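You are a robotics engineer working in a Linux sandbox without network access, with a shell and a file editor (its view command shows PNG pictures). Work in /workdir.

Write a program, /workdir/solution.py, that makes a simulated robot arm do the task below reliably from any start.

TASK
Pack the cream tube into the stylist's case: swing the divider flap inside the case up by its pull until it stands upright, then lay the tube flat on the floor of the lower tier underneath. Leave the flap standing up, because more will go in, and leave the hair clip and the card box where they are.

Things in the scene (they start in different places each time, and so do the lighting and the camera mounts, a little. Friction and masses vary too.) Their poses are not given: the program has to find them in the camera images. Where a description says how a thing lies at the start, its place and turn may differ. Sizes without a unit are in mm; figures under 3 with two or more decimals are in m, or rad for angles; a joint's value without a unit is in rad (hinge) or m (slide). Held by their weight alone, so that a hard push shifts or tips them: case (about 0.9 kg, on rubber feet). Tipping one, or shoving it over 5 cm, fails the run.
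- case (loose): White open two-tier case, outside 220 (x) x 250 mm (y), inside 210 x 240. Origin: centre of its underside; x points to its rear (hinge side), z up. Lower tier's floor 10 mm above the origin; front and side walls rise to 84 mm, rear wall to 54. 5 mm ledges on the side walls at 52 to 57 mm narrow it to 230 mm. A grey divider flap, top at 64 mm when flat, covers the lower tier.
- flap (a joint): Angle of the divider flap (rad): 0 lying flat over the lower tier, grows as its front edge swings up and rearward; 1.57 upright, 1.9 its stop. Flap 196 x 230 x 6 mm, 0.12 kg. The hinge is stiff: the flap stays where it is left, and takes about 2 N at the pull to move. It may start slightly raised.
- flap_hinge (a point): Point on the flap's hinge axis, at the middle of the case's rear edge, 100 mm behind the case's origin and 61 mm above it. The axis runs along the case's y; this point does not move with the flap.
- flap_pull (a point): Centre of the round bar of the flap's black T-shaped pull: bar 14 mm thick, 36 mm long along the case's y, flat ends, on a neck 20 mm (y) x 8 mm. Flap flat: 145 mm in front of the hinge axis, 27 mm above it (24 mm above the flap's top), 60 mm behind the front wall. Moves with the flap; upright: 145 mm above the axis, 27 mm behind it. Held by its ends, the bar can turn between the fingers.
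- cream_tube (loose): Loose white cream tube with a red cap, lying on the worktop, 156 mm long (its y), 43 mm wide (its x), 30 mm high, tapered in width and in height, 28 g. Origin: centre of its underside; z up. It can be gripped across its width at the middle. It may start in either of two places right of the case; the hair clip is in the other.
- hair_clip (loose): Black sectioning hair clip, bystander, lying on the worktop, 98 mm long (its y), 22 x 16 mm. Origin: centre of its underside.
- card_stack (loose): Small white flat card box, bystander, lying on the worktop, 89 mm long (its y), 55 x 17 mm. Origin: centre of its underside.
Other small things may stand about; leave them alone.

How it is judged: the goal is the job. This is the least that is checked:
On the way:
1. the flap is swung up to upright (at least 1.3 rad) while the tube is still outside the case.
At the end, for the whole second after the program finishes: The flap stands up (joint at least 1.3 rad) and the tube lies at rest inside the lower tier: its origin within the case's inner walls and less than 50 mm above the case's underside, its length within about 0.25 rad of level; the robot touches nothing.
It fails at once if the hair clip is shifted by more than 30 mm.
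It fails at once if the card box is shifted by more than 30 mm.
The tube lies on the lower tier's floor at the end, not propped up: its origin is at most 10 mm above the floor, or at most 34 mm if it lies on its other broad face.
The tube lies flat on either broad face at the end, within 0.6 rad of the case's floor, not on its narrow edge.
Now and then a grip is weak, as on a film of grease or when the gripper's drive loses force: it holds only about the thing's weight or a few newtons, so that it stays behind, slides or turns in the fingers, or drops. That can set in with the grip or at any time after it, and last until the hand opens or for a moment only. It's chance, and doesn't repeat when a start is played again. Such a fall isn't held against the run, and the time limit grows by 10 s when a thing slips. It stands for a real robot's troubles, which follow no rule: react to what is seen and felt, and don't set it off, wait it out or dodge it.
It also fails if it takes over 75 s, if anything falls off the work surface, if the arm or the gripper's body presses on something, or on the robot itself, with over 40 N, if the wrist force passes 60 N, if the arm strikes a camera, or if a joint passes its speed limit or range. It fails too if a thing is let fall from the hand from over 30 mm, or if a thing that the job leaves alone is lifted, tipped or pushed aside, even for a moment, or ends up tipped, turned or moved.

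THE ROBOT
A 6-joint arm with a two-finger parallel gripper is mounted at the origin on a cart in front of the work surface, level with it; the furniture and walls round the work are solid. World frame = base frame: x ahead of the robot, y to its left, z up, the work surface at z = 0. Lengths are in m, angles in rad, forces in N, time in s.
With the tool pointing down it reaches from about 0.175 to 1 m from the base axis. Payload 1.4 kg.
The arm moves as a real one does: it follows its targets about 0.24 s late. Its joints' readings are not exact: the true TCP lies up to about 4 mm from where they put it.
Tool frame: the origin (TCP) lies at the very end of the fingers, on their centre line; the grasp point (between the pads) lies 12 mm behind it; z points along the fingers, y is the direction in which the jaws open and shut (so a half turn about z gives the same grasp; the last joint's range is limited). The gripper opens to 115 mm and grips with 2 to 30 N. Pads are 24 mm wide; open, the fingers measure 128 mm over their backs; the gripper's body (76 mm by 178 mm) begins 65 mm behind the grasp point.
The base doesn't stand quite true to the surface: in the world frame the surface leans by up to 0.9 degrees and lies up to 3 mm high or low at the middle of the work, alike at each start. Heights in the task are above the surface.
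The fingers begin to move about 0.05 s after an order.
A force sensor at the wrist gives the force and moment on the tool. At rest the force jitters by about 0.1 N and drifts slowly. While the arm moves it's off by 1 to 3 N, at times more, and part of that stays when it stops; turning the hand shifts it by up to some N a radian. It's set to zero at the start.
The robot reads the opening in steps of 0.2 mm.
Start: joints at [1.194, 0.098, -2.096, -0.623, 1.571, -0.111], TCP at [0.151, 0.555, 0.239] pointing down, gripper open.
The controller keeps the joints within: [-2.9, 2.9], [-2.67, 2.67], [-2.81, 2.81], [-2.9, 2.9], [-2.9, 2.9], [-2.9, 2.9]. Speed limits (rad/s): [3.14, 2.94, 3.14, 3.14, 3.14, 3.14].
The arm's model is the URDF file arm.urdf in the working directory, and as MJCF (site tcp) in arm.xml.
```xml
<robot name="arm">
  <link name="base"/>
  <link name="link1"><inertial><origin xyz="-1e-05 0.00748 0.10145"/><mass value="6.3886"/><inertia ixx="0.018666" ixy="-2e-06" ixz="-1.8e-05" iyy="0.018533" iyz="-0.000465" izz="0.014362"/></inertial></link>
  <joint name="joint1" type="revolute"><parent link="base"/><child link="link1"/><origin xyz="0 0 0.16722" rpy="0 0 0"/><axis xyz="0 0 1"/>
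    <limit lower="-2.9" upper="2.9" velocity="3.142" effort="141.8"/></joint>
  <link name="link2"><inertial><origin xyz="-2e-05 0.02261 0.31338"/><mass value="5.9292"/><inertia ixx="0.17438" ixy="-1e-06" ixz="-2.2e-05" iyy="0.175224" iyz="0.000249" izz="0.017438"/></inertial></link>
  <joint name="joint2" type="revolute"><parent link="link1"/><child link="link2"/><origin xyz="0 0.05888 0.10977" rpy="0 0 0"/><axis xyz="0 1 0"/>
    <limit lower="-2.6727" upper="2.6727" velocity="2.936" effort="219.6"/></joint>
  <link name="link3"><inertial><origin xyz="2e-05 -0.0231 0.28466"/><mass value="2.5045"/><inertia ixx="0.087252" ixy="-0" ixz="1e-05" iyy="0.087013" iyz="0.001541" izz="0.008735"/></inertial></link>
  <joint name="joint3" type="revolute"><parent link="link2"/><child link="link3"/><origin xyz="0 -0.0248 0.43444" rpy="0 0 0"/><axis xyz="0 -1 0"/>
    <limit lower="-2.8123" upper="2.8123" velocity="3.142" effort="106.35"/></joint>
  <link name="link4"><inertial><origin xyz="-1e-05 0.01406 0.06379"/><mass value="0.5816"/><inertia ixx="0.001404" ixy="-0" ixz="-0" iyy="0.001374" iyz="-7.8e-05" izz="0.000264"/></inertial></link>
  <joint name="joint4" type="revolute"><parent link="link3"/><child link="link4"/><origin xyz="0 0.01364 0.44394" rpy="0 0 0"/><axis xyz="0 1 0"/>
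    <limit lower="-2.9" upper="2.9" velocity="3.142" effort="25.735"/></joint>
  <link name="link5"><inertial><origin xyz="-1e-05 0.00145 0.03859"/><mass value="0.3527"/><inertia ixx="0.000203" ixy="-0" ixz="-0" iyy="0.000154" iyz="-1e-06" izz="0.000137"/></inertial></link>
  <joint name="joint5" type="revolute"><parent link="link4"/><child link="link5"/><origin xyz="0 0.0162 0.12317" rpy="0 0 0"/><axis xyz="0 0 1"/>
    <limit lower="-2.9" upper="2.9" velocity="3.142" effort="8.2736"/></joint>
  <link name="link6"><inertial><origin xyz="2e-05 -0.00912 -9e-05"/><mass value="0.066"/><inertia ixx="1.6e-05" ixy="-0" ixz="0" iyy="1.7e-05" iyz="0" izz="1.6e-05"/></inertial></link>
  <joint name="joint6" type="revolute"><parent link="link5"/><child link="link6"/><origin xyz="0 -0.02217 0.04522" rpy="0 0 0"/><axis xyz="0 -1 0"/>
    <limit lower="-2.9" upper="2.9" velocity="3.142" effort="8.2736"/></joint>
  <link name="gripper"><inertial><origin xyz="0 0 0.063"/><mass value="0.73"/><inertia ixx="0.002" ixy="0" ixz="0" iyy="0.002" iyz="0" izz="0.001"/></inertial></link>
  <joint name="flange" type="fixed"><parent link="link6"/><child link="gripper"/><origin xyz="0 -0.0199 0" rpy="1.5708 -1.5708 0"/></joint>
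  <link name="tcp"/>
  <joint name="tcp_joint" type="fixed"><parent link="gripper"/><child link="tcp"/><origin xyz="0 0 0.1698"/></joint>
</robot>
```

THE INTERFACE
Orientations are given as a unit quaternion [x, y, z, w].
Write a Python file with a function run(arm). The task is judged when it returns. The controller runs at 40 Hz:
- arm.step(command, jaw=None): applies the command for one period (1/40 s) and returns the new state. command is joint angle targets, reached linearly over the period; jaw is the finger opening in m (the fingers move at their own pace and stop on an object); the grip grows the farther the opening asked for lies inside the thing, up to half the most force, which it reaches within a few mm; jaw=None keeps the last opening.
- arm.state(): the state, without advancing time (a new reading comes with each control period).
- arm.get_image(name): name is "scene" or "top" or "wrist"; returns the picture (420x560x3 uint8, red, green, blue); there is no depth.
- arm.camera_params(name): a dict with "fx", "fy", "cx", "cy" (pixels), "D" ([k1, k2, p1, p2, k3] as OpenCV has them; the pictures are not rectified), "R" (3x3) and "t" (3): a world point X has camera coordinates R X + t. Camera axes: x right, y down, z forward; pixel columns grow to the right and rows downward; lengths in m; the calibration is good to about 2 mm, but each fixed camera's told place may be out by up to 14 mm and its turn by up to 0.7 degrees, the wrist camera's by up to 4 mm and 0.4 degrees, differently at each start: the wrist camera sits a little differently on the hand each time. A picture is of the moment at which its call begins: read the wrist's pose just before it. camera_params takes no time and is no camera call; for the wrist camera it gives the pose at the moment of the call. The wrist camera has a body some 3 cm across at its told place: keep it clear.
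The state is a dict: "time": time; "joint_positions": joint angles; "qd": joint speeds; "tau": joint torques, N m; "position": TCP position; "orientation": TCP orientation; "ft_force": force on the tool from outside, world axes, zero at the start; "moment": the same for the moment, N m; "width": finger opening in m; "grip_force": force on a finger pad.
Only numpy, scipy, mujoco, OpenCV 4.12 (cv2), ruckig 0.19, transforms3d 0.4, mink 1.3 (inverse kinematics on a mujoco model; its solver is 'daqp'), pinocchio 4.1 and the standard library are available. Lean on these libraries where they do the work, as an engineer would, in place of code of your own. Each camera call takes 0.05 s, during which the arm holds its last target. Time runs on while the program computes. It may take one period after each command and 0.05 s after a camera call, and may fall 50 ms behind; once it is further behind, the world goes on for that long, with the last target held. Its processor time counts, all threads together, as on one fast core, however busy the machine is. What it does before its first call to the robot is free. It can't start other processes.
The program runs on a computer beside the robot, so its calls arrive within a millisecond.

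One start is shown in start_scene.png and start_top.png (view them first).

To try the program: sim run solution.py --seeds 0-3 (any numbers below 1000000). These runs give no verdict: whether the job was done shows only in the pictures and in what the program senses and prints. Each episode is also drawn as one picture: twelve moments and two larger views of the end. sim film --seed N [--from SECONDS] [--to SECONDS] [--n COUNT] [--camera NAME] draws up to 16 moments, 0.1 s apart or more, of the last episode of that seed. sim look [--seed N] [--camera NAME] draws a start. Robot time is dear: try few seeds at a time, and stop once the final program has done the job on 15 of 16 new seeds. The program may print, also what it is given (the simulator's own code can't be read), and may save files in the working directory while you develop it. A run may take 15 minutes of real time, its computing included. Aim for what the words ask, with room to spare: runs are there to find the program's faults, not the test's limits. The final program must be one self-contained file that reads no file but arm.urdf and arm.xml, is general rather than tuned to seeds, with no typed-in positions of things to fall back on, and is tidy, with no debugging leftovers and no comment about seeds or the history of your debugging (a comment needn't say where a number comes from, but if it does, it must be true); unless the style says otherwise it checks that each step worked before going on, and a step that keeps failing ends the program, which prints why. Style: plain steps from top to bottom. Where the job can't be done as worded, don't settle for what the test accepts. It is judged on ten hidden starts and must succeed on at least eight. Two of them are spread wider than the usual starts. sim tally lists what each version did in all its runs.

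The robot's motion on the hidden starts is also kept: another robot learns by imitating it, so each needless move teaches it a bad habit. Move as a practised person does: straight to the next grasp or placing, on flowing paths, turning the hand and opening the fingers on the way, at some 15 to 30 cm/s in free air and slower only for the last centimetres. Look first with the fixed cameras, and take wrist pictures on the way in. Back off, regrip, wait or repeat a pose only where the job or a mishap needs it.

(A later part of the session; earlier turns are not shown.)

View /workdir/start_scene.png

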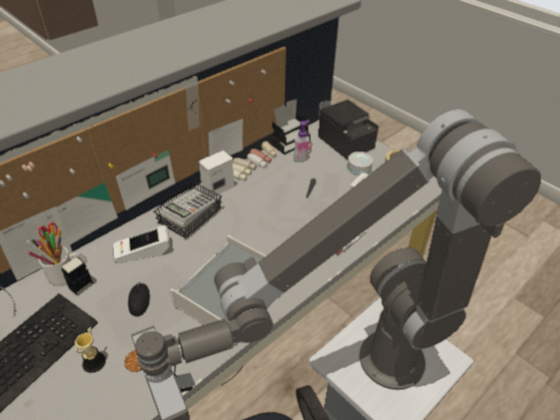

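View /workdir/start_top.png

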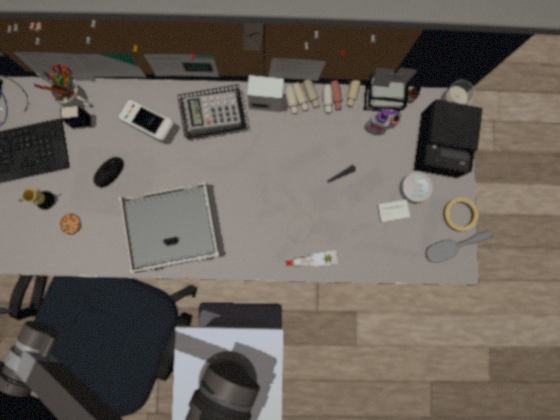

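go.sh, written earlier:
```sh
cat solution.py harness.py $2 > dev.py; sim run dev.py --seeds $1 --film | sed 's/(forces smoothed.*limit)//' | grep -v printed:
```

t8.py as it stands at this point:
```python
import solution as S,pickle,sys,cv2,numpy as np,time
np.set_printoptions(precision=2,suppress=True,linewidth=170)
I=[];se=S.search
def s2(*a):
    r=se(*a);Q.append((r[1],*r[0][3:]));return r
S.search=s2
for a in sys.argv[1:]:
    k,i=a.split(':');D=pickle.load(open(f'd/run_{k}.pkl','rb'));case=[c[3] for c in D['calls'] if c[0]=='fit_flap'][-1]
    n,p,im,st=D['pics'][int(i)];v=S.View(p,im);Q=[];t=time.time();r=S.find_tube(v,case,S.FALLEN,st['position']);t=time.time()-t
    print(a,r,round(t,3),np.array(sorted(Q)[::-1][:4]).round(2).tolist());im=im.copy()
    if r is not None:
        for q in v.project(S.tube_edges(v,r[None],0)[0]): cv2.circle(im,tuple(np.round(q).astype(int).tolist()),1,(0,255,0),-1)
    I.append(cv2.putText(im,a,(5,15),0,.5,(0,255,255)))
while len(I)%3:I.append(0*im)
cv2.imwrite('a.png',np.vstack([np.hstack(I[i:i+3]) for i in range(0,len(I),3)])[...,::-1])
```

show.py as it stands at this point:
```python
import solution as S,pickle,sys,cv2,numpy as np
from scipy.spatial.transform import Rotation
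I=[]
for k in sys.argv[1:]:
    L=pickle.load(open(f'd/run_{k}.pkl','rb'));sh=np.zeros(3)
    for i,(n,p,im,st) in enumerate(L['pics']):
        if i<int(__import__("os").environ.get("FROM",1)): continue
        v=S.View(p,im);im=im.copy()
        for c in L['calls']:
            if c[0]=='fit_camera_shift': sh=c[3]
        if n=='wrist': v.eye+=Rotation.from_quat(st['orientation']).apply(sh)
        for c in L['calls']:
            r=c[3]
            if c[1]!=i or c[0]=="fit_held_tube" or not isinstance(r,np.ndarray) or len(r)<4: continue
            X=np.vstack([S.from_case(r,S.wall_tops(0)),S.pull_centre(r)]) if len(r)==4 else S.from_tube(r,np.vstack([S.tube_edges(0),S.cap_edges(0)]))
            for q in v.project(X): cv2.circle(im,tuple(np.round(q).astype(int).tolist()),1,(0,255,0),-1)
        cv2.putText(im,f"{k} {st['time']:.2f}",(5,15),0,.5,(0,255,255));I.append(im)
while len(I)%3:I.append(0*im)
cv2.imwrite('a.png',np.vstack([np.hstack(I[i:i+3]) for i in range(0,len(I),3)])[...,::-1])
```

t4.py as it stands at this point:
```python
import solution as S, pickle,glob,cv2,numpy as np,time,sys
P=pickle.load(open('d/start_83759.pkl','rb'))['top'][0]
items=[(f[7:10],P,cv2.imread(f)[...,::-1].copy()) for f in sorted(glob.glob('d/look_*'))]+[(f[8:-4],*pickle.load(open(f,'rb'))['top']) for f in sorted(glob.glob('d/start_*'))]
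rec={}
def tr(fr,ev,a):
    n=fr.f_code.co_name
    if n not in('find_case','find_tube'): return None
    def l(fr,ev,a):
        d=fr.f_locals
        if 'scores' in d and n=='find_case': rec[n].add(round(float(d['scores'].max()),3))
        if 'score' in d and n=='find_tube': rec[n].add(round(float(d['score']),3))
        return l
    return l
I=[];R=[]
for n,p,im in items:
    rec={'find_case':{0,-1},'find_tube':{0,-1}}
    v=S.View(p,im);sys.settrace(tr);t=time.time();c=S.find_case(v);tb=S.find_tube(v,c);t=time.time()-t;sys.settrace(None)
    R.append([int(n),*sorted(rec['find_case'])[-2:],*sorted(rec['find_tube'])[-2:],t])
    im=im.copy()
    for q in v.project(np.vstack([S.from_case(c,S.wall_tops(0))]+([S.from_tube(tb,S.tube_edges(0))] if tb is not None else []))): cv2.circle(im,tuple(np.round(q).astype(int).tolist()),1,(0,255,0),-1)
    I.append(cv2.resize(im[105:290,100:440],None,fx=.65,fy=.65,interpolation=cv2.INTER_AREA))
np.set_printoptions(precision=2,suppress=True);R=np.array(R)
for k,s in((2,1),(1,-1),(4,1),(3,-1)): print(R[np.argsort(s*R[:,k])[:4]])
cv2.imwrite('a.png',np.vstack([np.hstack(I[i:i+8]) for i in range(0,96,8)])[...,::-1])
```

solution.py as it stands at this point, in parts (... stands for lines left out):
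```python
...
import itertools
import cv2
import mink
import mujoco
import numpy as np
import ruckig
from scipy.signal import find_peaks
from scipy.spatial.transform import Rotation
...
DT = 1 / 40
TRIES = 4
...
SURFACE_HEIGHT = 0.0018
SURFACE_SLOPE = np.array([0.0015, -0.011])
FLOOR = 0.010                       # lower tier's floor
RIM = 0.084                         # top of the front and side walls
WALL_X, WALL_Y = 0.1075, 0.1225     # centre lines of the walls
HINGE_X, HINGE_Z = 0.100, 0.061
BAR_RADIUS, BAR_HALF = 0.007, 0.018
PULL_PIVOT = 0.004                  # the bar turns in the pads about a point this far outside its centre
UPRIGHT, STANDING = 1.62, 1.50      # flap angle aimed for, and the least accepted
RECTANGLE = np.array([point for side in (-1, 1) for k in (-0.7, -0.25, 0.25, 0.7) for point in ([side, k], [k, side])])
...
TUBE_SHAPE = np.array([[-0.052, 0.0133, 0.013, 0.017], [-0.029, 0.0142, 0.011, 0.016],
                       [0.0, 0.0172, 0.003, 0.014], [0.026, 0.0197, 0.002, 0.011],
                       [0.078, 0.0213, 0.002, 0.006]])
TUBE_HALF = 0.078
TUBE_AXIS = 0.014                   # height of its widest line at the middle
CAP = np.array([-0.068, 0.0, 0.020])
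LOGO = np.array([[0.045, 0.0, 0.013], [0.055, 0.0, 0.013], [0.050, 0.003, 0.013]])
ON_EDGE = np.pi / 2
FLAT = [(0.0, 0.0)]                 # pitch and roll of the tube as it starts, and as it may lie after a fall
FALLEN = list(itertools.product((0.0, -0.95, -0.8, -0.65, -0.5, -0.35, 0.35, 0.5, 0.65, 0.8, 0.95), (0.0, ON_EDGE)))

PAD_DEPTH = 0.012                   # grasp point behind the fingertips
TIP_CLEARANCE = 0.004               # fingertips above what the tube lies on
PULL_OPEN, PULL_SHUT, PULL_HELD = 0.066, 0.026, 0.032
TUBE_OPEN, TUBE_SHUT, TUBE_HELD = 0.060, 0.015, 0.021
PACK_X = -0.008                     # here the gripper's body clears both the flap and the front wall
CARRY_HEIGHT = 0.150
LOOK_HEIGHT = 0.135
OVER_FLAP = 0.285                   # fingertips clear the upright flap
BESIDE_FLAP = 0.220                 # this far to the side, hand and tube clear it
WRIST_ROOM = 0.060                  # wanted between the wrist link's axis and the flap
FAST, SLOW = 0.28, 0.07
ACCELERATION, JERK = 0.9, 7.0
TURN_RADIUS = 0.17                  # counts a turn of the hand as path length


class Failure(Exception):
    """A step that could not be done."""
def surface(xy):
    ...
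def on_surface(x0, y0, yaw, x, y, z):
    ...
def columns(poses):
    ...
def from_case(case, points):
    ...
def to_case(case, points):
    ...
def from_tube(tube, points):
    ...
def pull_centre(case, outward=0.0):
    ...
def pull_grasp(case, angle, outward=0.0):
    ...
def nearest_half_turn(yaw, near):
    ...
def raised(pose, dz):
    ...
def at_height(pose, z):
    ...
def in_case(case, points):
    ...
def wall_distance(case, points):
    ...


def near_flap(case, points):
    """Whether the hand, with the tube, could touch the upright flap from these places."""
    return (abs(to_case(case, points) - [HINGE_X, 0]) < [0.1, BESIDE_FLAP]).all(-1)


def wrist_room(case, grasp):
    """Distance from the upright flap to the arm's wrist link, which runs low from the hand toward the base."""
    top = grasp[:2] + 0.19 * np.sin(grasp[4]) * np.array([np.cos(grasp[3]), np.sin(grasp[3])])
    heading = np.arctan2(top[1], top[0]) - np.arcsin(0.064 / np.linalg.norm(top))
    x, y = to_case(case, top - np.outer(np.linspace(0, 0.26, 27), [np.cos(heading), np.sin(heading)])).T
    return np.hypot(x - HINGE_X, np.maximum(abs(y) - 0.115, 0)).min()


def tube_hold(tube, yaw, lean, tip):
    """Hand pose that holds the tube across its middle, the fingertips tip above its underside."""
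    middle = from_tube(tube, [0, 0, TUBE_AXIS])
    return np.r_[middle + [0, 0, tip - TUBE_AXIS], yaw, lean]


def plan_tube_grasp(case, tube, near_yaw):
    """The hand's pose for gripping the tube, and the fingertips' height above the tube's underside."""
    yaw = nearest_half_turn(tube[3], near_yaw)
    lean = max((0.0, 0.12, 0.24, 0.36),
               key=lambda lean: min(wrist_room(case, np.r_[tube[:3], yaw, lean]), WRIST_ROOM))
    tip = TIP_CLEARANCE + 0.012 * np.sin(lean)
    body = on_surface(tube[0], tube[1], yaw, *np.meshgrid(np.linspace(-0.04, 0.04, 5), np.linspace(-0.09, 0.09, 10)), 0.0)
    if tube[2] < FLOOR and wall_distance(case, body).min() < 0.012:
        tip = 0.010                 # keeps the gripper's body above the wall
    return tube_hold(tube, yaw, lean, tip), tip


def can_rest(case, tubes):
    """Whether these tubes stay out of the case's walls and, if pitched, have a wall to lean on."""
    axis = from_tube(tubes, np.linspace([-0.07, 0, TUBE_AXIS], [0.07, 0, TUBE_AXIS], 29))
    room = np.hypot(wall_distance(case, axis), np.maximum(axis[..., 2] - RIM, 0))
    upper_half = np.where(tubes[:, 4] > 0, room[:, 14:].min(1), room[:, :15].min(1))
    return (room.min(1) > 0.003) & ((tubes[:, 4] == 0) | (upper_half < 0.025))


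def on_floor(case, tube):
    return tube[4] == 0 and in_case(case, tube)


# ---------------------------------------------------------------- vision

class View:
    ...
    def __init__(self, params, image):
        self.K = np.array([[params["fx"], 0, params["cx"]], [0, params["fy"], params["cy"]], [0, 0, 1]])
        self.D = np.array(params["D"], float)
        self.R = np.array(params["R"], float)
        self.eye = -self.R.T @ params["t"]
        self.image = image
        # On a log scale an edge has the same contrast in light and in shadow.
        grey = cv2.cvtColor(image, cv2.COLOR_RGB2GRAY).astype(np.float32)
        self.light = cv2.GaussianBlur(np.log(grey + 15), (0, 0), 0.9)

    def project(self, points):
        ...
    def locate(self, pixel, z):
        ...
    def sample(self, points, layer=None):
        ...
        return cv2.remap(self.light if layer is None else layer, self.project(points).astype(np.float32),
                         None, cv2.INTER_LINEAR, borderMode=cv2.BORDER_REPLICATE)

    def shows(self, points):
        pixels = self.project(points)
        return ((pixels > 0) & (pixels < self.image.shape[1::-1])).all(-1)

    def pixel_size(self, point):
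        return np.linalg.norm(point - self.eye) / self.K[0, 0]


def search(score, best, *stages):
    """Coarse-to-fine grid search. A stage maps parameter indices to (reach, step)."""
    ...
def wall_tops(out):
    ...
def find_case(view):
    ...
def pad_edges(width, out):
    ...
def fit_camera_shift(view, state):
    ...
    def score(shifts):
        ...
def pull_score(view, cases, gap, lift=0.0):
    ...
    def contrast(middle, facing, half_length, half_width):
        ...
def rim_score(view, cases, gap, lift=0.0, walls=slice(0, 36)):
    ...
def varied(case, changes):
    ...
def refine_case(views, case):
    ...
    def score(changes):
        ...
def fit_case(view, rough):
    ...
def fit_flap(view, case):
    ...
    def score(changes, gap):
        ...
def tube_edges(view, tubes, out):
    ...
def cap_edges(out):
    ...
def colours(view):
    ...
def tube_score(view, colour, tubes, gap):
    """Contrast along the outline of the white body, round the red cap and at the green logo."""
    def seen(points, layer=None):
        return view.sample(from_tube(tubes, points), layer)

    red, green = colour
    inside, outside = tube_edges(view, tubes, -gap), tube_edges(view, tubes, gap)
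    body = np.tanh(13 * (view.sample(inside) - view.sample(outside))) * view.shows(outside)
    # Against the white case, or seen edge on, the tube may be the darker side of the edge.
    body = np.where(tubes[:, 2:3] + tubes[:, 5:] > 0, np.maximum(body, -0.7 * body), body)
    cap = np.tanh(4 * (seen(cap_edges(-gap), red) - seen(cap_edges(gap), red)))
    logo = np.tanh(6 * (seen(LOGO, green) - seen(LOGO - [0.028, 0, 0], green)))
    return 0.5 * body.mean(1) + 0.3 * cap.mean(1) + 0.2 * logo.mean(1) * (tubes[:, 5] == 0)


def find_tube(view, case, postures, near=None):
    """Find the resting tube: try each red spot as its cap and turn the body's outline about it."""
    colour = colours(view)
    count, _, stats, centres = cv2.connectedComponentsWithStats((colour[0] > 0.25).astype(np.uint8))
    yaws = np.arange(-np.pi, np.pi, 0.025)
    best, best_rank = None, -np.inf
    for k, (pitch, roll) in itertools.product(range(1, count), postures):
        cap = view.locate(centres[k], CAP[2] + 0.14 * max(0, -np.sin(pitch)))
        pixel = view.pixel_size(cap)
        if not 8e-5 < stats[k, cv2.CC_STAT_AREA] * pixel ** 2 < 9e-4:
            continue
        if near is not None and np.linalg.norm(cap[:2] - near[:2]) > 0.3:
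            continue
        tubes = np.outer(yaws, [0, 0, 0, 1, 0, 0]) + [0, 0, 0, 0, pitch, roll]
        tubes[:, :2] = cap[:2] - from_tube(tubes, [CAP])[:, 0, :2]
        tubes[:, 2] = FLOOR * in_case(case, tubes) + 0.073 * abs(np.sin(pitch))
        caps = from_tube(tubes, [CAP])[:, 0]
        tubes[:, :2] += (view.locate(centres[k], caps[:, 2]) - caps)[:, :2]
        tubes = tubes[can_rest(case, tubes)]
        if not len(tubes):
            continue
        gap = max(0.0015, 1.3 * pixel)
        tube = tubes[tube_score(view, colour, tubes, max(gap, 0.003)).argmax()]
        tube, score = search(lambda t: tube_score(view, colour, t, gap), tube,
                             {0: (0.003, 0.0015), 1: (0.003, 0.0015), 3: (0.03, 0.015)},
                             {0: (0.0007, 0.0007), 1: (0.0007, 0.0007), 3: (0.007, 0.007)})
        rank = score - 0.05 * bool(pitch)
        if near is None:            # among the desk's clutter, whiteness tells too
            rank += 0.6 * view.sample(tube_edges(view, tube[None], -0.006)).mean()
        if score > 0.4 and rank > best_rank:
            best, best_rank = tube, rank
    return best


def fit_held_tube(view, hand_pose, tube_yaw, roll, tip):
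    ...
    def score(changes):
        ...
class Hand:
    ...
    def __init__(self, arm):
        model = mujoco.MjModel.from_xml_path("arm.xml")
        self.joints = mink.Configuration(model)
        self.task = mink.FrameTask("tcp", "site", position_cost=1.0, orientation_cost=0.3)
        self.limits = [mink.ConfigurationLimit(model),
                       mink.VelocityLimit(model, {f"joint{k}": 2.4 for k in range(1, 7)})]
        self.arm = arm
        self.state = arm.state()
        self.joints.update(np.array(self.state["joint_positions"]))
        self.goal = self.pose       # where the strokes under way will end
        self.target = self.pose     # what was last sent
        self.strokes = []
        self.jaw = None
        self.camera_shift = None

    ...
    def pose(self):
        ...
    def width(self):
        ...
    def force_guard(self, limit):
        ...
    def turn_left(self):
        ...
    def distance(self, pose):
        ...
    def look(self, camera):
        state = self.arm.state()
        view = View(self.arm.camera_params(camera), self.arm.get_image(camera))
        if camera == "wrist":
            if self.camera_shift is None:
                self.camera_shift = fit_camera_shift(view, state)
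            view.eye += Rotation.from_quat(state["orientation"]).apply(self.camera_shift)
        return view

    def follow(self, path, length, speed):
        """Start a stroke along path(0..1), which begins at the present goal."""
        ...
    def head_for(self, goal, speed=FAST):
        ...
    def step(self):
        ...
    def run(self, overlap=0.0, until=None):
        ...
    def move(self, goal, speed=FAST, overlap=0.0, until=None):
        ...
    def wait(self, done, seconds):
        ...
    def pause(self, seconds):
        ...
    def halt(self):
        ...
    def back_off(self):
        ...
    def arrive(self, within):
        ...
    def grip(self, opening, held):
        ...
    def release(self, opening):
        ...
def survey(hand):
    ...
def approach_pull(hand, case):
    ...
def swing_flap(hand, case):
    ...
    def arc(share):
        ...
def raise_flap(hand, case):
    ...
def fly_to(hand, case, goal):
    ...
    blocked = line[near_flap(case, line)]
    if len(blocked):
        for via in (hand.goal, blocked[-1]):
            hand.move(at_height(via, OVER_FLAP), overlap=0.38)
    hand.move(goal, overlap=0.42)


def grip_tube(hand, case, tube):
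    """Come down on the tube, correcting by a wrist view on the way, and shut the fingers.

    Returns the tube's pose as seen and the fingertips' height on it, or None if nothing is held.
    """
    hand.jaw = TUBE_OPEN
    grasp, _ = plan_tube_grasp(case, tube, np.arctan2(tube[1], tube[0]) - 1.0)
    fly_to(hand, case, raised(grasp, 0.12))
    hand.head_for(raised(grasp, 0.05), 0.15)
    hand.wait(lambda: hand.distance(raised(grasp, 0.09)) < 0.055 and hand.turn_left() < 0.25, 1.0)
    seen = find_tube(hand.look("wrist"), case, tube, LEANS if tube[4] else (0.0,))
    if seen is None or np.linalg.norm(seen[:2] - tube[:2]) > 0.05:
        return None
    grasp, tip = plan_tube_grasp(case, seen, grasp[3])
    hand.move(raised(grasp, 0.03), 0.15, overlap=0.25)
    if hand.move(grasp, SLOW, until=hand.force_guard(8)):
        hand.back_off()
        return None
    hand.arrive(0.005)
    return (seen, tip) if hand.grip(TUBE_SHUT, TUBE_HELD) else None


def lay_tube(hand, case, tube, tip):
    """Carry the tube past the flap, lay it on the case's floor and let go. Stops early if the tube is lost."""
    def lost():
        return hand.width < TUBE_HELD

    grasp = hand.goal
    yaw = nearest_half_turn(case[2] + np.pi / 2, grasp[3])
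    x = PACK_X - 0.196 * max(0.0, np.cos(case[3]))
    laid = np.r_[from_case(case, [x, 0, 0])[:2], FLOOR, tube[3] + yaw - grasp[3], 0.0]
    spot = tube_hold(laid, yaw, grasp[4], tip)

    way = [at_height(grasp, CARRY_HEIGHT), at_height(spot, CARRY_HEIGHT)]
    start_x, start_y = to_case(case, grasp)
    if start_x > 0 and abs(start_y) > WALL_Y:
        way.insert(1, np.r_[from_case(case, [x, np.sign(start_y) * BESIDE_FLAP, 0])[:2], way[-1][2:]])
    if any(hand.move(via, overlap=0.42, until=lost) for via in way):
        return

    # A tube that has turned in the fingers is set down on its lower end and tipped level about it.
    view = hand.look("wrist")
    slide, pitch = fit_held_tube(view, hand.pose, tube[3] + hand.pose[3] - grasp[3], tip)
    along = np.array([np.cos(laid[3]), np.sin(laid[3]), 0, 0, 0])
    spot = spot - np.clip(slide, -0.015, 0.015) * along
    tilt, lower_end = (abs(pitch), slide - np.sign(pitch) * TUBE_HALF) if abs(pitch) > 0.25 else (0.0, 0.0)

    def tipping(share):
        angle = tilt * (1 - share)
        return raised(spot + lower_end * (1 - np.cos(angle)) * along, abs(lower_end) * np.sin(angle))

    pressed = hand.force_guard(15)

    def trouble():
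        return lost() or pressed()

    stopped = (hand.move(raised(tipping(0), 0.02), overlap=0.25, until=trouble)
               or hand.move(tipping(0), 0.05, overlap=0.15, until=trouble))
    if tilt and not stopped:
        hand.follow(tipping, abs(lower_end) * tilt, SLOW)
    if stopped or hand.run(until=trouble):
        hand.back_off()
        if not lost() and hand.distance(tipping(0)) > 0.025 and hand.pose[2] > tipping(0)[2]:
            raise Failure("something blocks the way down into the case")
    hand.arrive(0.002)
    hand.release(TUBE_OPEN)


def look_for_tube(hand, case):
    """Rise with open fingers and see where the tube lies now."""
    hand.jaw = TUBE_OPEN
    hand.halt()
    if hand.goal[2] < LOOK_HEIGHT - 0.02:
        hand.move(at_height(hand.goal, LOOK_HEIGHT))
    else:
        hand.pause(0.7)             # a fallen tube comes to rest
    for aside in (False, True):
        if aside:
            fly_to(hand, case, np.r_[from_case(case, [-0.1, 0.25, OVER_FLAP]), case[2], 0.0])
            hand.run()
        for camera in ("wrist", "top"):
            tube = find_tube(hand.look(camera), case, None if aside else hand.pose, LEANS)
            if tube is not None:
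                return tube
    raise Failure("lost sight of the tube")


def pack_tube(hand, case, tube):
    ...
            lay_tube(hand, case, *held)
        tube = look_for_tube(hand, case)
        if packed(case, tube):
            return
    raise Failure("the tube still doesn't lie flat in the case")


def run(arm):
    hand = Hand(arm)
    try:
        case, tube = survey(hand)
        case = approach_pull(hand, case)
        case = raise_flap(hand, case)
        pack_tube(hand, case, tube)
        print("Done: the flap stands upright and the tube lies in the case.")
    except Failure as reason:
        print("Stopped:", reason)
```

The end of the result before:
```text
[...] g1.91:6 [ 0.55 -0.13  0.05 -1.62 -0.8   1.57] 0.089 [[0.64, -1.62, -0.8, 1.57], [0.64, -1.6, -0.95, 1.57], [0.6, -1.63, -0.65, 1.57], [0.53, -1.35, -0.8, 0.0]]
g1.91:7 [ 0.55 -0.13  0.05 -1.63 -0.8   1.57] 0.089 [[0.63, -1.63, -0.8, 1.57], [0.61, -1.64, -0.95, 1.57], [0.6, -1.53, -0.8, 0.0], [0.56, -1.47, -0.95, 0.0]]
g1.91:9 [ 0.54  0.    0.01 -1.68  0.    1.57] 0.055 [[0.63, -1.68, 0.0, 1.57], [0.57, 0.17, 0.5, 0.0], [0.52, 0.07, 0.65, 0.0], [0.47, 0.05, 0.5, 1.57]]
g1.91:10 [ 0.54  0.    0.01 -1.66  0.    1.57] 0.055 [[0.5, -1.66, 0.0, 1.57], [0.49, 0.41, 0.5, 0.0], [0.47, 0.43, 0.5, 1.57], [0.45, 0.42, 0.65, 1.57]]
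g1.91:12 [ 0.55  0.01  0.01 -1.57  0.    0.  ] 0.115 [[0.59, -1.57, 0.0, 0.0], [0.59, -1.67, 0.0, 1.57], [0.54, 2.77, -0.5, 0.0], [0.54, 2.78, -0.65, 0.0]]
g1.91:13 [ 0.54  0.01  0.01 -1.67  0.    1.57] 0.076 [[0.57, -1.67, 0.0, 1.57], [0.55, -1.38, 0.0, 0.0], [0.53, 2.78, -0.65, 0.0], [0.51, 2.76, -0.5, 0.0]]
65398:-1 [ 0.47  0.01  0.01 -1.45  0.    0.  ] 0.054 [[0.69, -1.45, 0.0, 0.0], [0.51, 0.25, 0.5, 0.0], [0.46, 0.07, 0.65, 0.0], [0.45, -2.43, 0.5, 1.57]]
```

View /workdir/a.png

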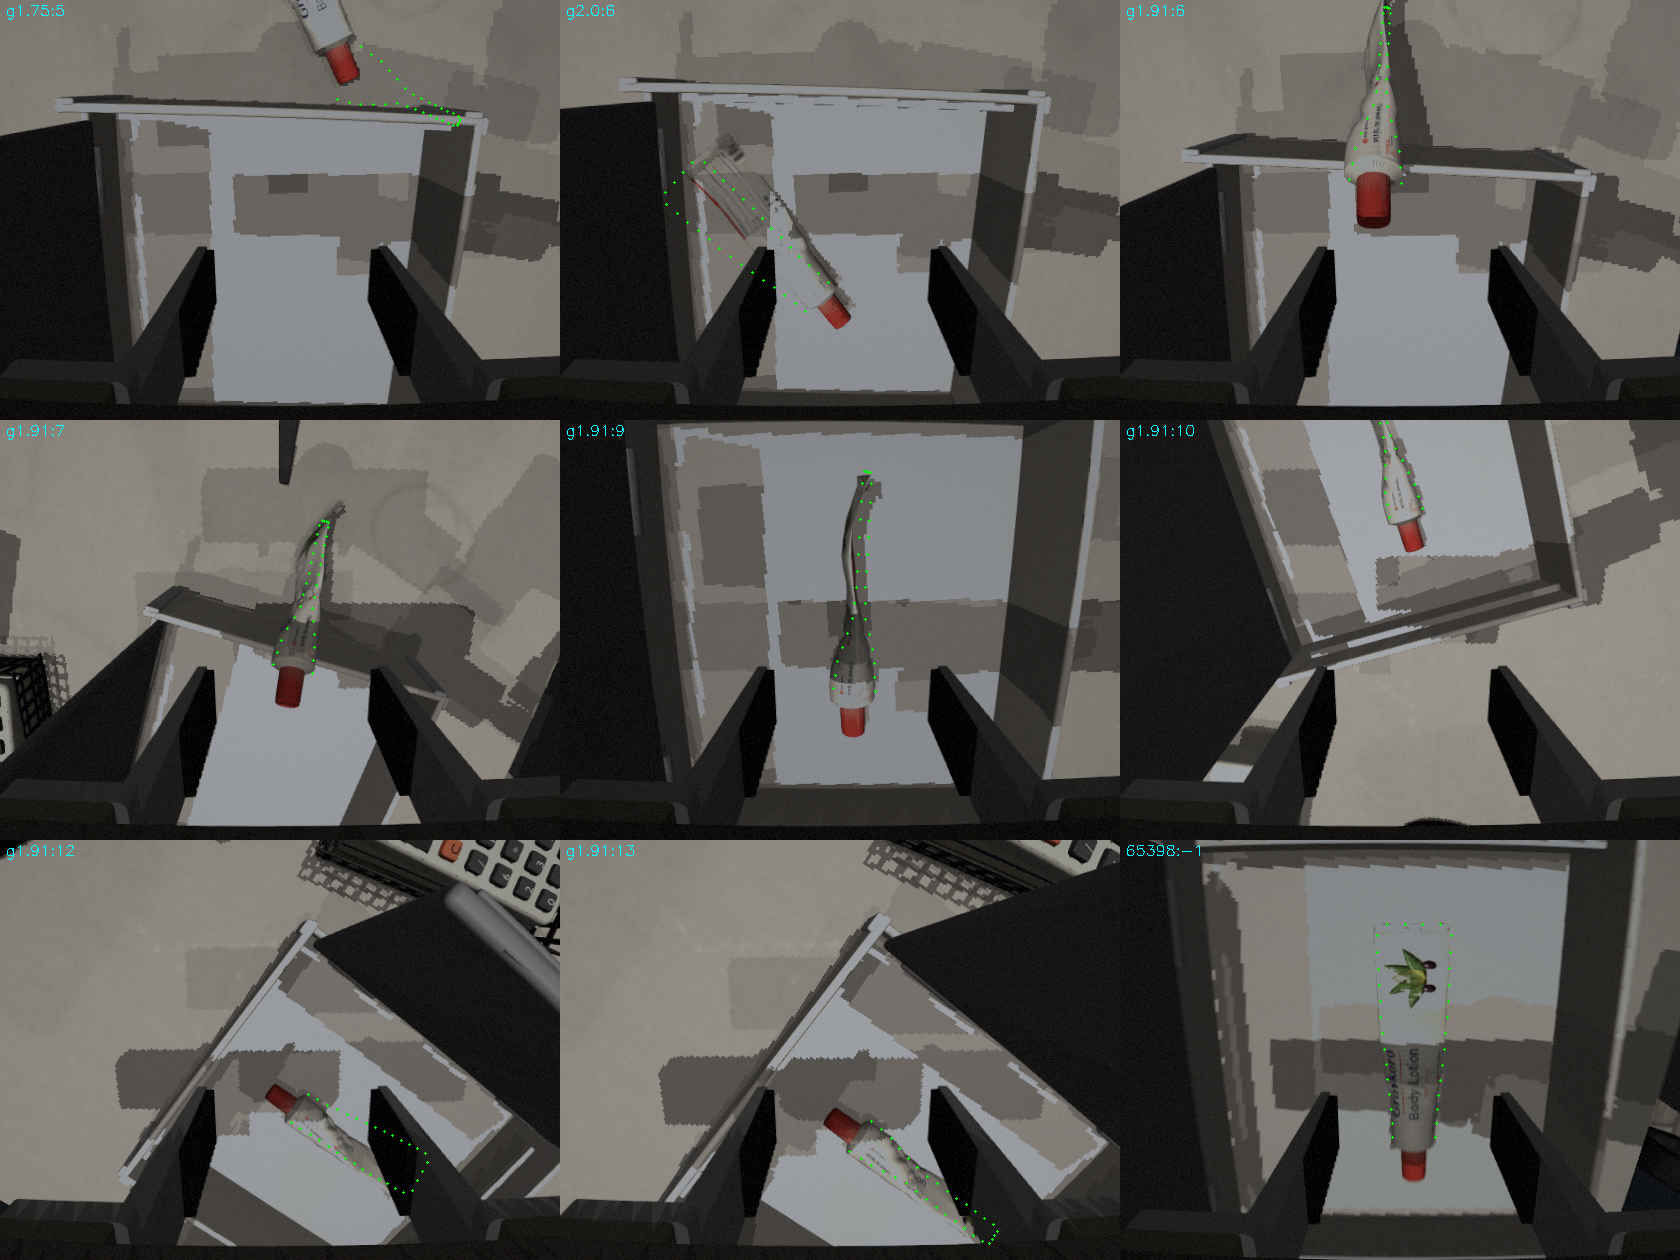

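```bash
cd /workdir; python3 - <<'E'
s=open('solution.py').read()
def rep(a,b):
    global s
    assert a in s,a
    s=s.replace(a,b)
def cut(a,b,new):
    global s
    s=s[:s.index(a)]+new+s[s.index(b):]
cut("    def shows","    def pixel_size",'''    def hide_fingers(self, state):
        tool = Rotation.from_quat(state["orientation"])
        for side in (-1, 1):
            corners = [[x, side * (state["width"] / 2 + y), z] for x in (-0.015, 0.015)
                       for y, z in ((-0.002, 0.003), (0.009, 0.003), (-0.002, -0.07), (0.02, -0.07))]
            pixels = self.project(tool.apply(corners) + state["position"]).astype(np.int32)
            cv2.fillConvexPoly(self.visible, cv2.convexHull(pixels), 0)

''')
rep("        self.image = image\n","        self.image = image\n        self.visible = np.pad(np.ones(np.subtract(image.shape[:2], 2), np.float32), 1)\n")
rep("view.shows(outside)","view.sample(outside, view.visible)")
rep(".apply(self.camera_shift)\n",""".apply(self.camera_shift)
            view.hide_fingers(state)
        else:
            view.eye[:2] += self.top_shift
""")
rep("        self.camera_shift = None\n","        self.camera_shift = None    # corrections of the wrist and top camera's told places\n        self.top_shift = np.zeros(2)\n")
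rep("def find_tube(",'''def cap_agreement(view, spot, tubes):
    """How well the tubes point along a red spot, from 0 to 1. Zero if the spot is too small or round to tell."""
    pixels = np.argwhere(spot)[:, ::-1]
    if len(pixels) < 150:
        return np.zeros(len(tubes))
    spread, axes = np.linalg.eigh(np.cov(pixels.T))
    along = np.diff(view.project(from_tube(tubes, [CAP, CAP + [0.02, 0, 0]])), axis=1)[:, 0]
    off = along @ axes[:, 0] / np.linalg.norm(along, axis=1)
    return np.exp(-(off / 0.25) ** 2) * (spread[1] > 1.3 * spread[0])


def find_tube(''')
rep("count, _, stats","count, spots, stats")
rep("        tube = tubes[tube_score(view, colour, tubes, max(gap, 0.003)).argmax()]\n","        agreement = 0.12 * cap_agreement(view, spots == k, tubes)\n        pick = np.argmax(tube_score(view, colour, tubes, max(gap, 0.0025)) + agreement)\n")
rep("t, gap), tube,","t, gap), tubes[pick],")
rep("rank = score - 0.05","rank = score + agreement[pick] - 0.05")
cut("def wrist_room","def tube_hold",'''def flap_distance(case, points):
    """Least distance of these points from the upright flap, in plan."""
    x, y = to_case(case, points).T
    return np.hypot(x - HINGE_X, np.maximum(abs(y) - 0.115, 0)).min()


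def hand_plan(pose, points):
    """Where points of the hand [ahead, sideways, above the fingertips] lie in plan."""
    x, y, z = np.transpose(points)
    return on_surface(pose[0], pose[1], pose[3], x * np.cos(pose[4]) + z * np.sin(pose[4]), y, 0.0)[..., :2]


def wrist_plan(pose):
    """The axis of the arm's wrist link in plan: it runs low from the top of the hand toward the base."""
    top = hand_plan(pose, [0, 0, 0.19])
    heading = np.arctan2(top[1], top[0]) - np.arcsin(0.064 / np.linalg.norm(top))
    return top - np.outer(np.linspace(0, 0.26, 27), [np.cos(heading), np.sin(heading)])


''')
cut("def plan_tube_grasp","def can_rest",'''def plan_tube_grasp(case, tube, near_yaw):
    """The hand's pose for gripping the tube, and the fingertips' height above the tube's underside.

    The hand leans along the tube only if the gripper or the wrist would come too near the flap.
    """
    def crowding(pose):
        return (max(0, 0.06 - flap_distance(case, wrist_plan(pose)))
                + 5 * max(0, 0.012 - flap_distance(case, hand_plan(pose, GRIPPER))))

    yaw = nearest_half_turn(tube[3], near_yaw)
    pose = min((np.r_[tube[:3], yaw, lean] for lean in (0, 0.12, -0.12, 0.24, -0.24, 0.36, -0.36)), key=crowding)
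    gripper = hand_plan(pose, GRIPPER)
    if flap_distance(case, gripper) < 0.005:
        raise Failure("the tube lies too near the upright flap for the gripper to reach it")
    tip = TIP_CLEARANCE + 0.012 * abs(np.sin(pose[4]))
    if tube[2] < FLOOR and wall_distance(case, gripper).min() < 0.01:
        tip = 0.010                 # keeps the gripper's body above the wall
    return tube_hold(tube, yaw, pose[4], tip), tip


''')
cut("WRIST_ROOM =","FAST, SLOW","")
rep("PAD_DEPTH = 0.012 ","""# Underside of the gripper's body and rim of the wrist camera: ahead, sideways, above the fingertips.
GRIPPER = np.array([[x, y, 0.077] for x in np.linspace(-0.038, 0.038, 10) for y in np.linspace(-0.089, 0.089, 22)]
                   + [[x, y, 0.150] for x in np.linspace(0.045, 0.085, 6) for y in (-0.022, 0.008)])
PAD_DEPTH = 0.012 """)
rep("0.060, 0.015, 0.021","0.060, 0.008, 0.013")
rep("def grip_tube(hand, case, tube):","def grip_tube(hand, case, tube, postures):")
rep("case, tube, LEANS if tube[4] else (0.0,))","case, postures, tube)")
rep("np.linalg.norm(seen[:2] - tube[:2]) > 0.05:","np.linalg.norm(seen[:2] - tube[:2]) > 0.05 or on_floor(case, seen):")
rep("FLOOR, tube[3] + yaw - grasp[3], 0.0]","FLOOR, tube[3] + yaw - grasp[3], 0.0, tube[5]]")
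rep("grasp[3], tip)\n    along","grasp[3], tube[5], tip)\n    along")
cut("def look_for_tube","def run(arm)",'''def case_lookout(case, near_yaw):
    """Hand pose from which the wrist camera sees the whole floor of the case."""
    return np.r_[from_case(case, [-0.025, 0, 0.17]), nearest_half_turn(case[2] + np.pi / 2, near_yaw), 0.0]


def topple_tube(hand, case, tube):
    """Push a tube that stands on its narrow edge in the case over with the shut fingertips."""
    def room(push):
        return np.min([0.075, 0.1] - abs(to_case(case, push[0]) - [-0.012, 0]))

    pushes = [from_tube(tube, [[0.01, 0.035 * side, 0.028], [0.01, -0.018 * side, 0.028]]) for side in (-1, 1)]
    pushes = [push for push in pushes if room(push) > 0 and room(push[::-1]) > 0]
    if not pushes:
        raise Failure("the tube stands on its edge too near a wall to be pushed over")
    # Push toward the middle of the case, the hand leaning away from the flap.
    start, end = (np.r_[point, case[2], -0.35] for point in min(pushes, key=room))
    lookout = case_lookout(case, hand.goal[3])
    turned = np.r_[lookout[:3], start[3:]]
    hand.jaw = 0.002
    for via in (turned, raised(start, 0.07), raised(start, 0.02)):
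        hand.move(via, overlap=0.3)
    blocked = hand.force_guard(8)
    if hand.move(start, SLOW, overlap=0.1, until=blocked) or hand.move(end, SLOW, until=blocked):
        hand.back_off()
    for via in (raised(hand.goal, 0.06), turned, lookout):
        hand.move(via, overlap=0.3)
    hand.run()


def spot_tube(hand, case):
    """Find the tube with the wrist or the top camera, moving the arm out of the picture if need be."""
    for camera in ("wrist", "top"):
        tube = find_tube(hand.look(camera), case, FALLEN, hand.pose)
        if tube is not None:
            return tube
    fly_to(hand, case, np.r_[from_case(case, [-0.05, 0.2, OVER_FLAP]), case[2], 0.0])
    hand.run()
    tube = find_tube(hand.look("top"), case, FALLEN)
    if tube is None:
        raise Failure("lost sight of the tube")
    return tube


def look_for_tube(hand, case):
    """Rise with open fingers and see where and how the tube lies now."""
    hand.jaw = TUBE_OPEN
    hand.halt()
    if hand.goal[2] < LOOK_HEIGHT - 0.02:
        hand.move(at_height(hand.goal, LOOK_HEIGHT))
    else:
        hand.pause(0.7)             # a fallen tube comes to rest
    tube = spot_tube(hand, case)
    if in_case(case, tube) and np.linalg.norm(tube[:2] - hand.pose[:2]) > 0.035:
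        hand.jaw = 0.11
        hand.move(case_lookout(case, hand.goal[3]))
        hand.arrive(0.005)
        tube = spot_tube(hand, case)
    return tube


def pack_tube(hand, case, tube):
    """Put the tube in the case and see that it lies flat there. After a slip, go on from where it is."""
    for attempt in range(TRIES):
        if on_floor(case, tube):
            topple_tube(hand, case, tube)
        elif held := grip_tube(hand, case, tube, FALLEN if attempt else FLAT):
            lay_tube(hand, case, *held)
        tube = look_for_tube(hand, case)
        if on_floor(case, tube) and tube[5] != ON_EDGE:
            return
    raise Failure("the tube still doesn't lie flat in the case")


''')
rep("TRIES = 4","TRIES = 5")
rep("""        case, tube = survey(hand)
        case = approach_pull(hand, case)
""","""        rough_case, tube = survey(hand)
        case = approach_pull(hand, rough_case)
        hand.top_shift = case[:2] - rough_case[:2]
        tube[:2] += hand.top_shift
""")
open('solution.py','w').write(s)
E
sed -i 's/v=S.View(p,im);Q/v=S.View(p,im);v.hide_fingers(st);Q/' t8.py
sed -i 's/S.from_tube(r,np.vstack(\[S.tube_edges(0),S.cap_edges(0)\]))/S.tube_edges(v,r[None],0)[0]/' show.py
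sed -i 's/S.find_tube(v,c)/S.find_tube(v,c,S.FLAT)/; s/S.from_tube(tb,S.tube_edges(0))/S.tube_edges(v,tb[None],0)[0]/; s/'"'score' in d/'rank' in d/; s/d\['score'\]/d['rank']/" t4.py
python3 t4.py | tail -8; python3 t8.py g1.75:5 g2.0:6 g1.91:6 g1.91:7 g1.91:9 g1.91:10 g1.91:12 g1.91:13 65398:-1
cat > mk.sh <<'F'
cat > f_g.py <<E
_T=[None]
def _fault(s,jaw):
    if _T[0] is None and jaw==TUBE_SHUT and s['grip_force']>10: _T[0]=s['time']
    if _T[0] and $2<=s['time']-_T[0]<$2+0.1 and jaw==TUBE_SHUT: return 0.04
    return jaw
E
sh go.sh $1 f_g.py | grep -Ev "shift|_case|_flap |refine|1 run"
F
sh mk.sh 24 1.91; FROM=5 python3 show.py 75173
```

View /workdir/a.png

```text
[[77088.       0.17     0.34     3.57     3.85     0.08]
 [  169.       0.18     0.46     3.61     3.86     0.08]
 [  130.       0.2      0.58     3.53     3.86     0.09]
 [  174.       0.19     0.55     3.41     3.87     0.08]]
[[177.     0.18   0.49   3.71   4.09   0.09]
 [159.     0.23   0.57   3.69   4.05   0.08]
 [132.     0.18   0.71   3.67   4.09   0.09]
 [134.     0.17   0.59   3.67   4.07   0.08]]
g1.75:5 [ 0.48 -0.12  0.05  2.98 -0.8   0.  ] 0.106 [[0.5, 2.98, -0.8, 0.0], [0.5, 2.8, -0.65, 1.57], [0.49, 2.98, -0.95, 0.0], [0.48, 2.92, -0.65, 0.0]]
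g2.0:6 [ 0.59 -0.01  0.01 -0.96  0.    0.  ] 0.057 [[0.54, -0.96, 0.0, 0.0], [0.49, -1.1, 0.0, 1.57], [0.49, 2.29, 0.5, 0.0], [0.47, 2.28, 0.65, 0.0]]
g1.91:6 [ 0.55 -0.13  0.05 -1.62 -0.8   1.57] 0.103 [[0.64, -1.62, -0.8, 1.57], [0.64, -1.6, -0.95, 1.57], [0.6, -1.63, -0.65, 1.57], [0.52, -1.39, -0.8, 0.0]]
g1.91:7 [ 0.55 -0.13  0.05 -1.63 -0.8   1.57] 0.099 [[0.63, -1.63, -0.8, 1.57], [0.61, -1.64, -0.95, 1.57], [0.6, -1.53, -0.8, 0.0], [0.56, -1.47, -0.95, 0.0]]
g1.91:9 [ 0.54  0.    0.01 -1.66  0.    1.57] 0.063 [[0.64, -1.66, 0.0, 1.57], [0.55, -1.62, 0.0, 0.0], [0.44, 1.19, 0.95, 0.0], [0.43, 0.16, 0.5, 0.0]]
g1.91:10 [ 0.54  0.    0.01 -1.66  0.    1.57] 0.062 [[0.51, -1.66, 0.0, 1.57], [0.47, 0.43, 0.5, 1.57], [0.44, 0.23, 0.5, 0.0], [0.41, -0.82, 0.35, 1.57]]
g1.91:12 [ 0.55  0.01  0.01 -1.6   0.    0.  ] 0.133 [[0.52, -1.6, 0.0, 0.0], [0.49, -2.58, 0.35, 0.0], [0.48, 2.58, 0.5, 0.0], [0.46, 2.73, 0.65, 1.57]]
g1.91:13 [ 0.53  0.01  0.01 -1.82  0.    1.57] 0.09 [[0.49, -1.82, 0.0, 1.57], [0.42, -1.69, 0.0, 0.0], [0.38, -2.95, 0.65, 0.0], [0.36, 0.05, 0.65, 1.57]]
65398:-1 [ 0.47  0.01  0.01 -1.45  0.    0.  ] 0.062 [[0.69, -1.45, 0.0, 0.0], [0.53, -1.46, 0.0, 1.57], [0.4, 0.25, 0.5, 0.0], [0.39, 2.92, 0.65, 0.0]]
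seed 24: ran (33.15 s, 0.28 s of it while the program computed)
  peaks : {'wrist_N': 5.47, 'joint_speed': 0.53}
     0.00 find_tube [ 0.4615 -0.4071  0.     -1.3966  0.      0.    ] q=0.66 28ms
     8.65 find_tube [ 0.4767 -0.4274  0.     -1.3916  0.      0.    ] q=0.80 8ms
    12.07 fit_held_tube [ 0.03 -0.5 ] q=0.42 24ms
    13.45 find_tube [ 0.5945 -0.1902  0.     -2.6086  0.      0.    ] q=0.35 84ms
    15.62 find_tube [ 0.595  -0.1949  0.     -2.5286  0.      1.5708] q=0.30 116ms
    18.05 find_tube [ 0.587  -0.1858  0.     -2.7736  0.      1.5708] q=0.26 104ms
    19.89 find_tube [ 0.5895 -0.1923  0.     -2.6546  0.      0.    ] q=0.22 108ms
    23.22 fit_held_tube [0. 0.] q=0.35 20ms
    25.59 find_tube [ 0.5531  0.0168  0.01   -1.5166  0.      1.5708] q=0.25 60ms
    31.74 find_tube [ 0.543   0.0154  0.01   -1.6596  0.      0.    ] q=0.30 59ms
    Done: the flap stands upright and the tube lies in the case.
    id 75173
seed 24 drawn, picture: /workdir/pics/film_50_24.png
```

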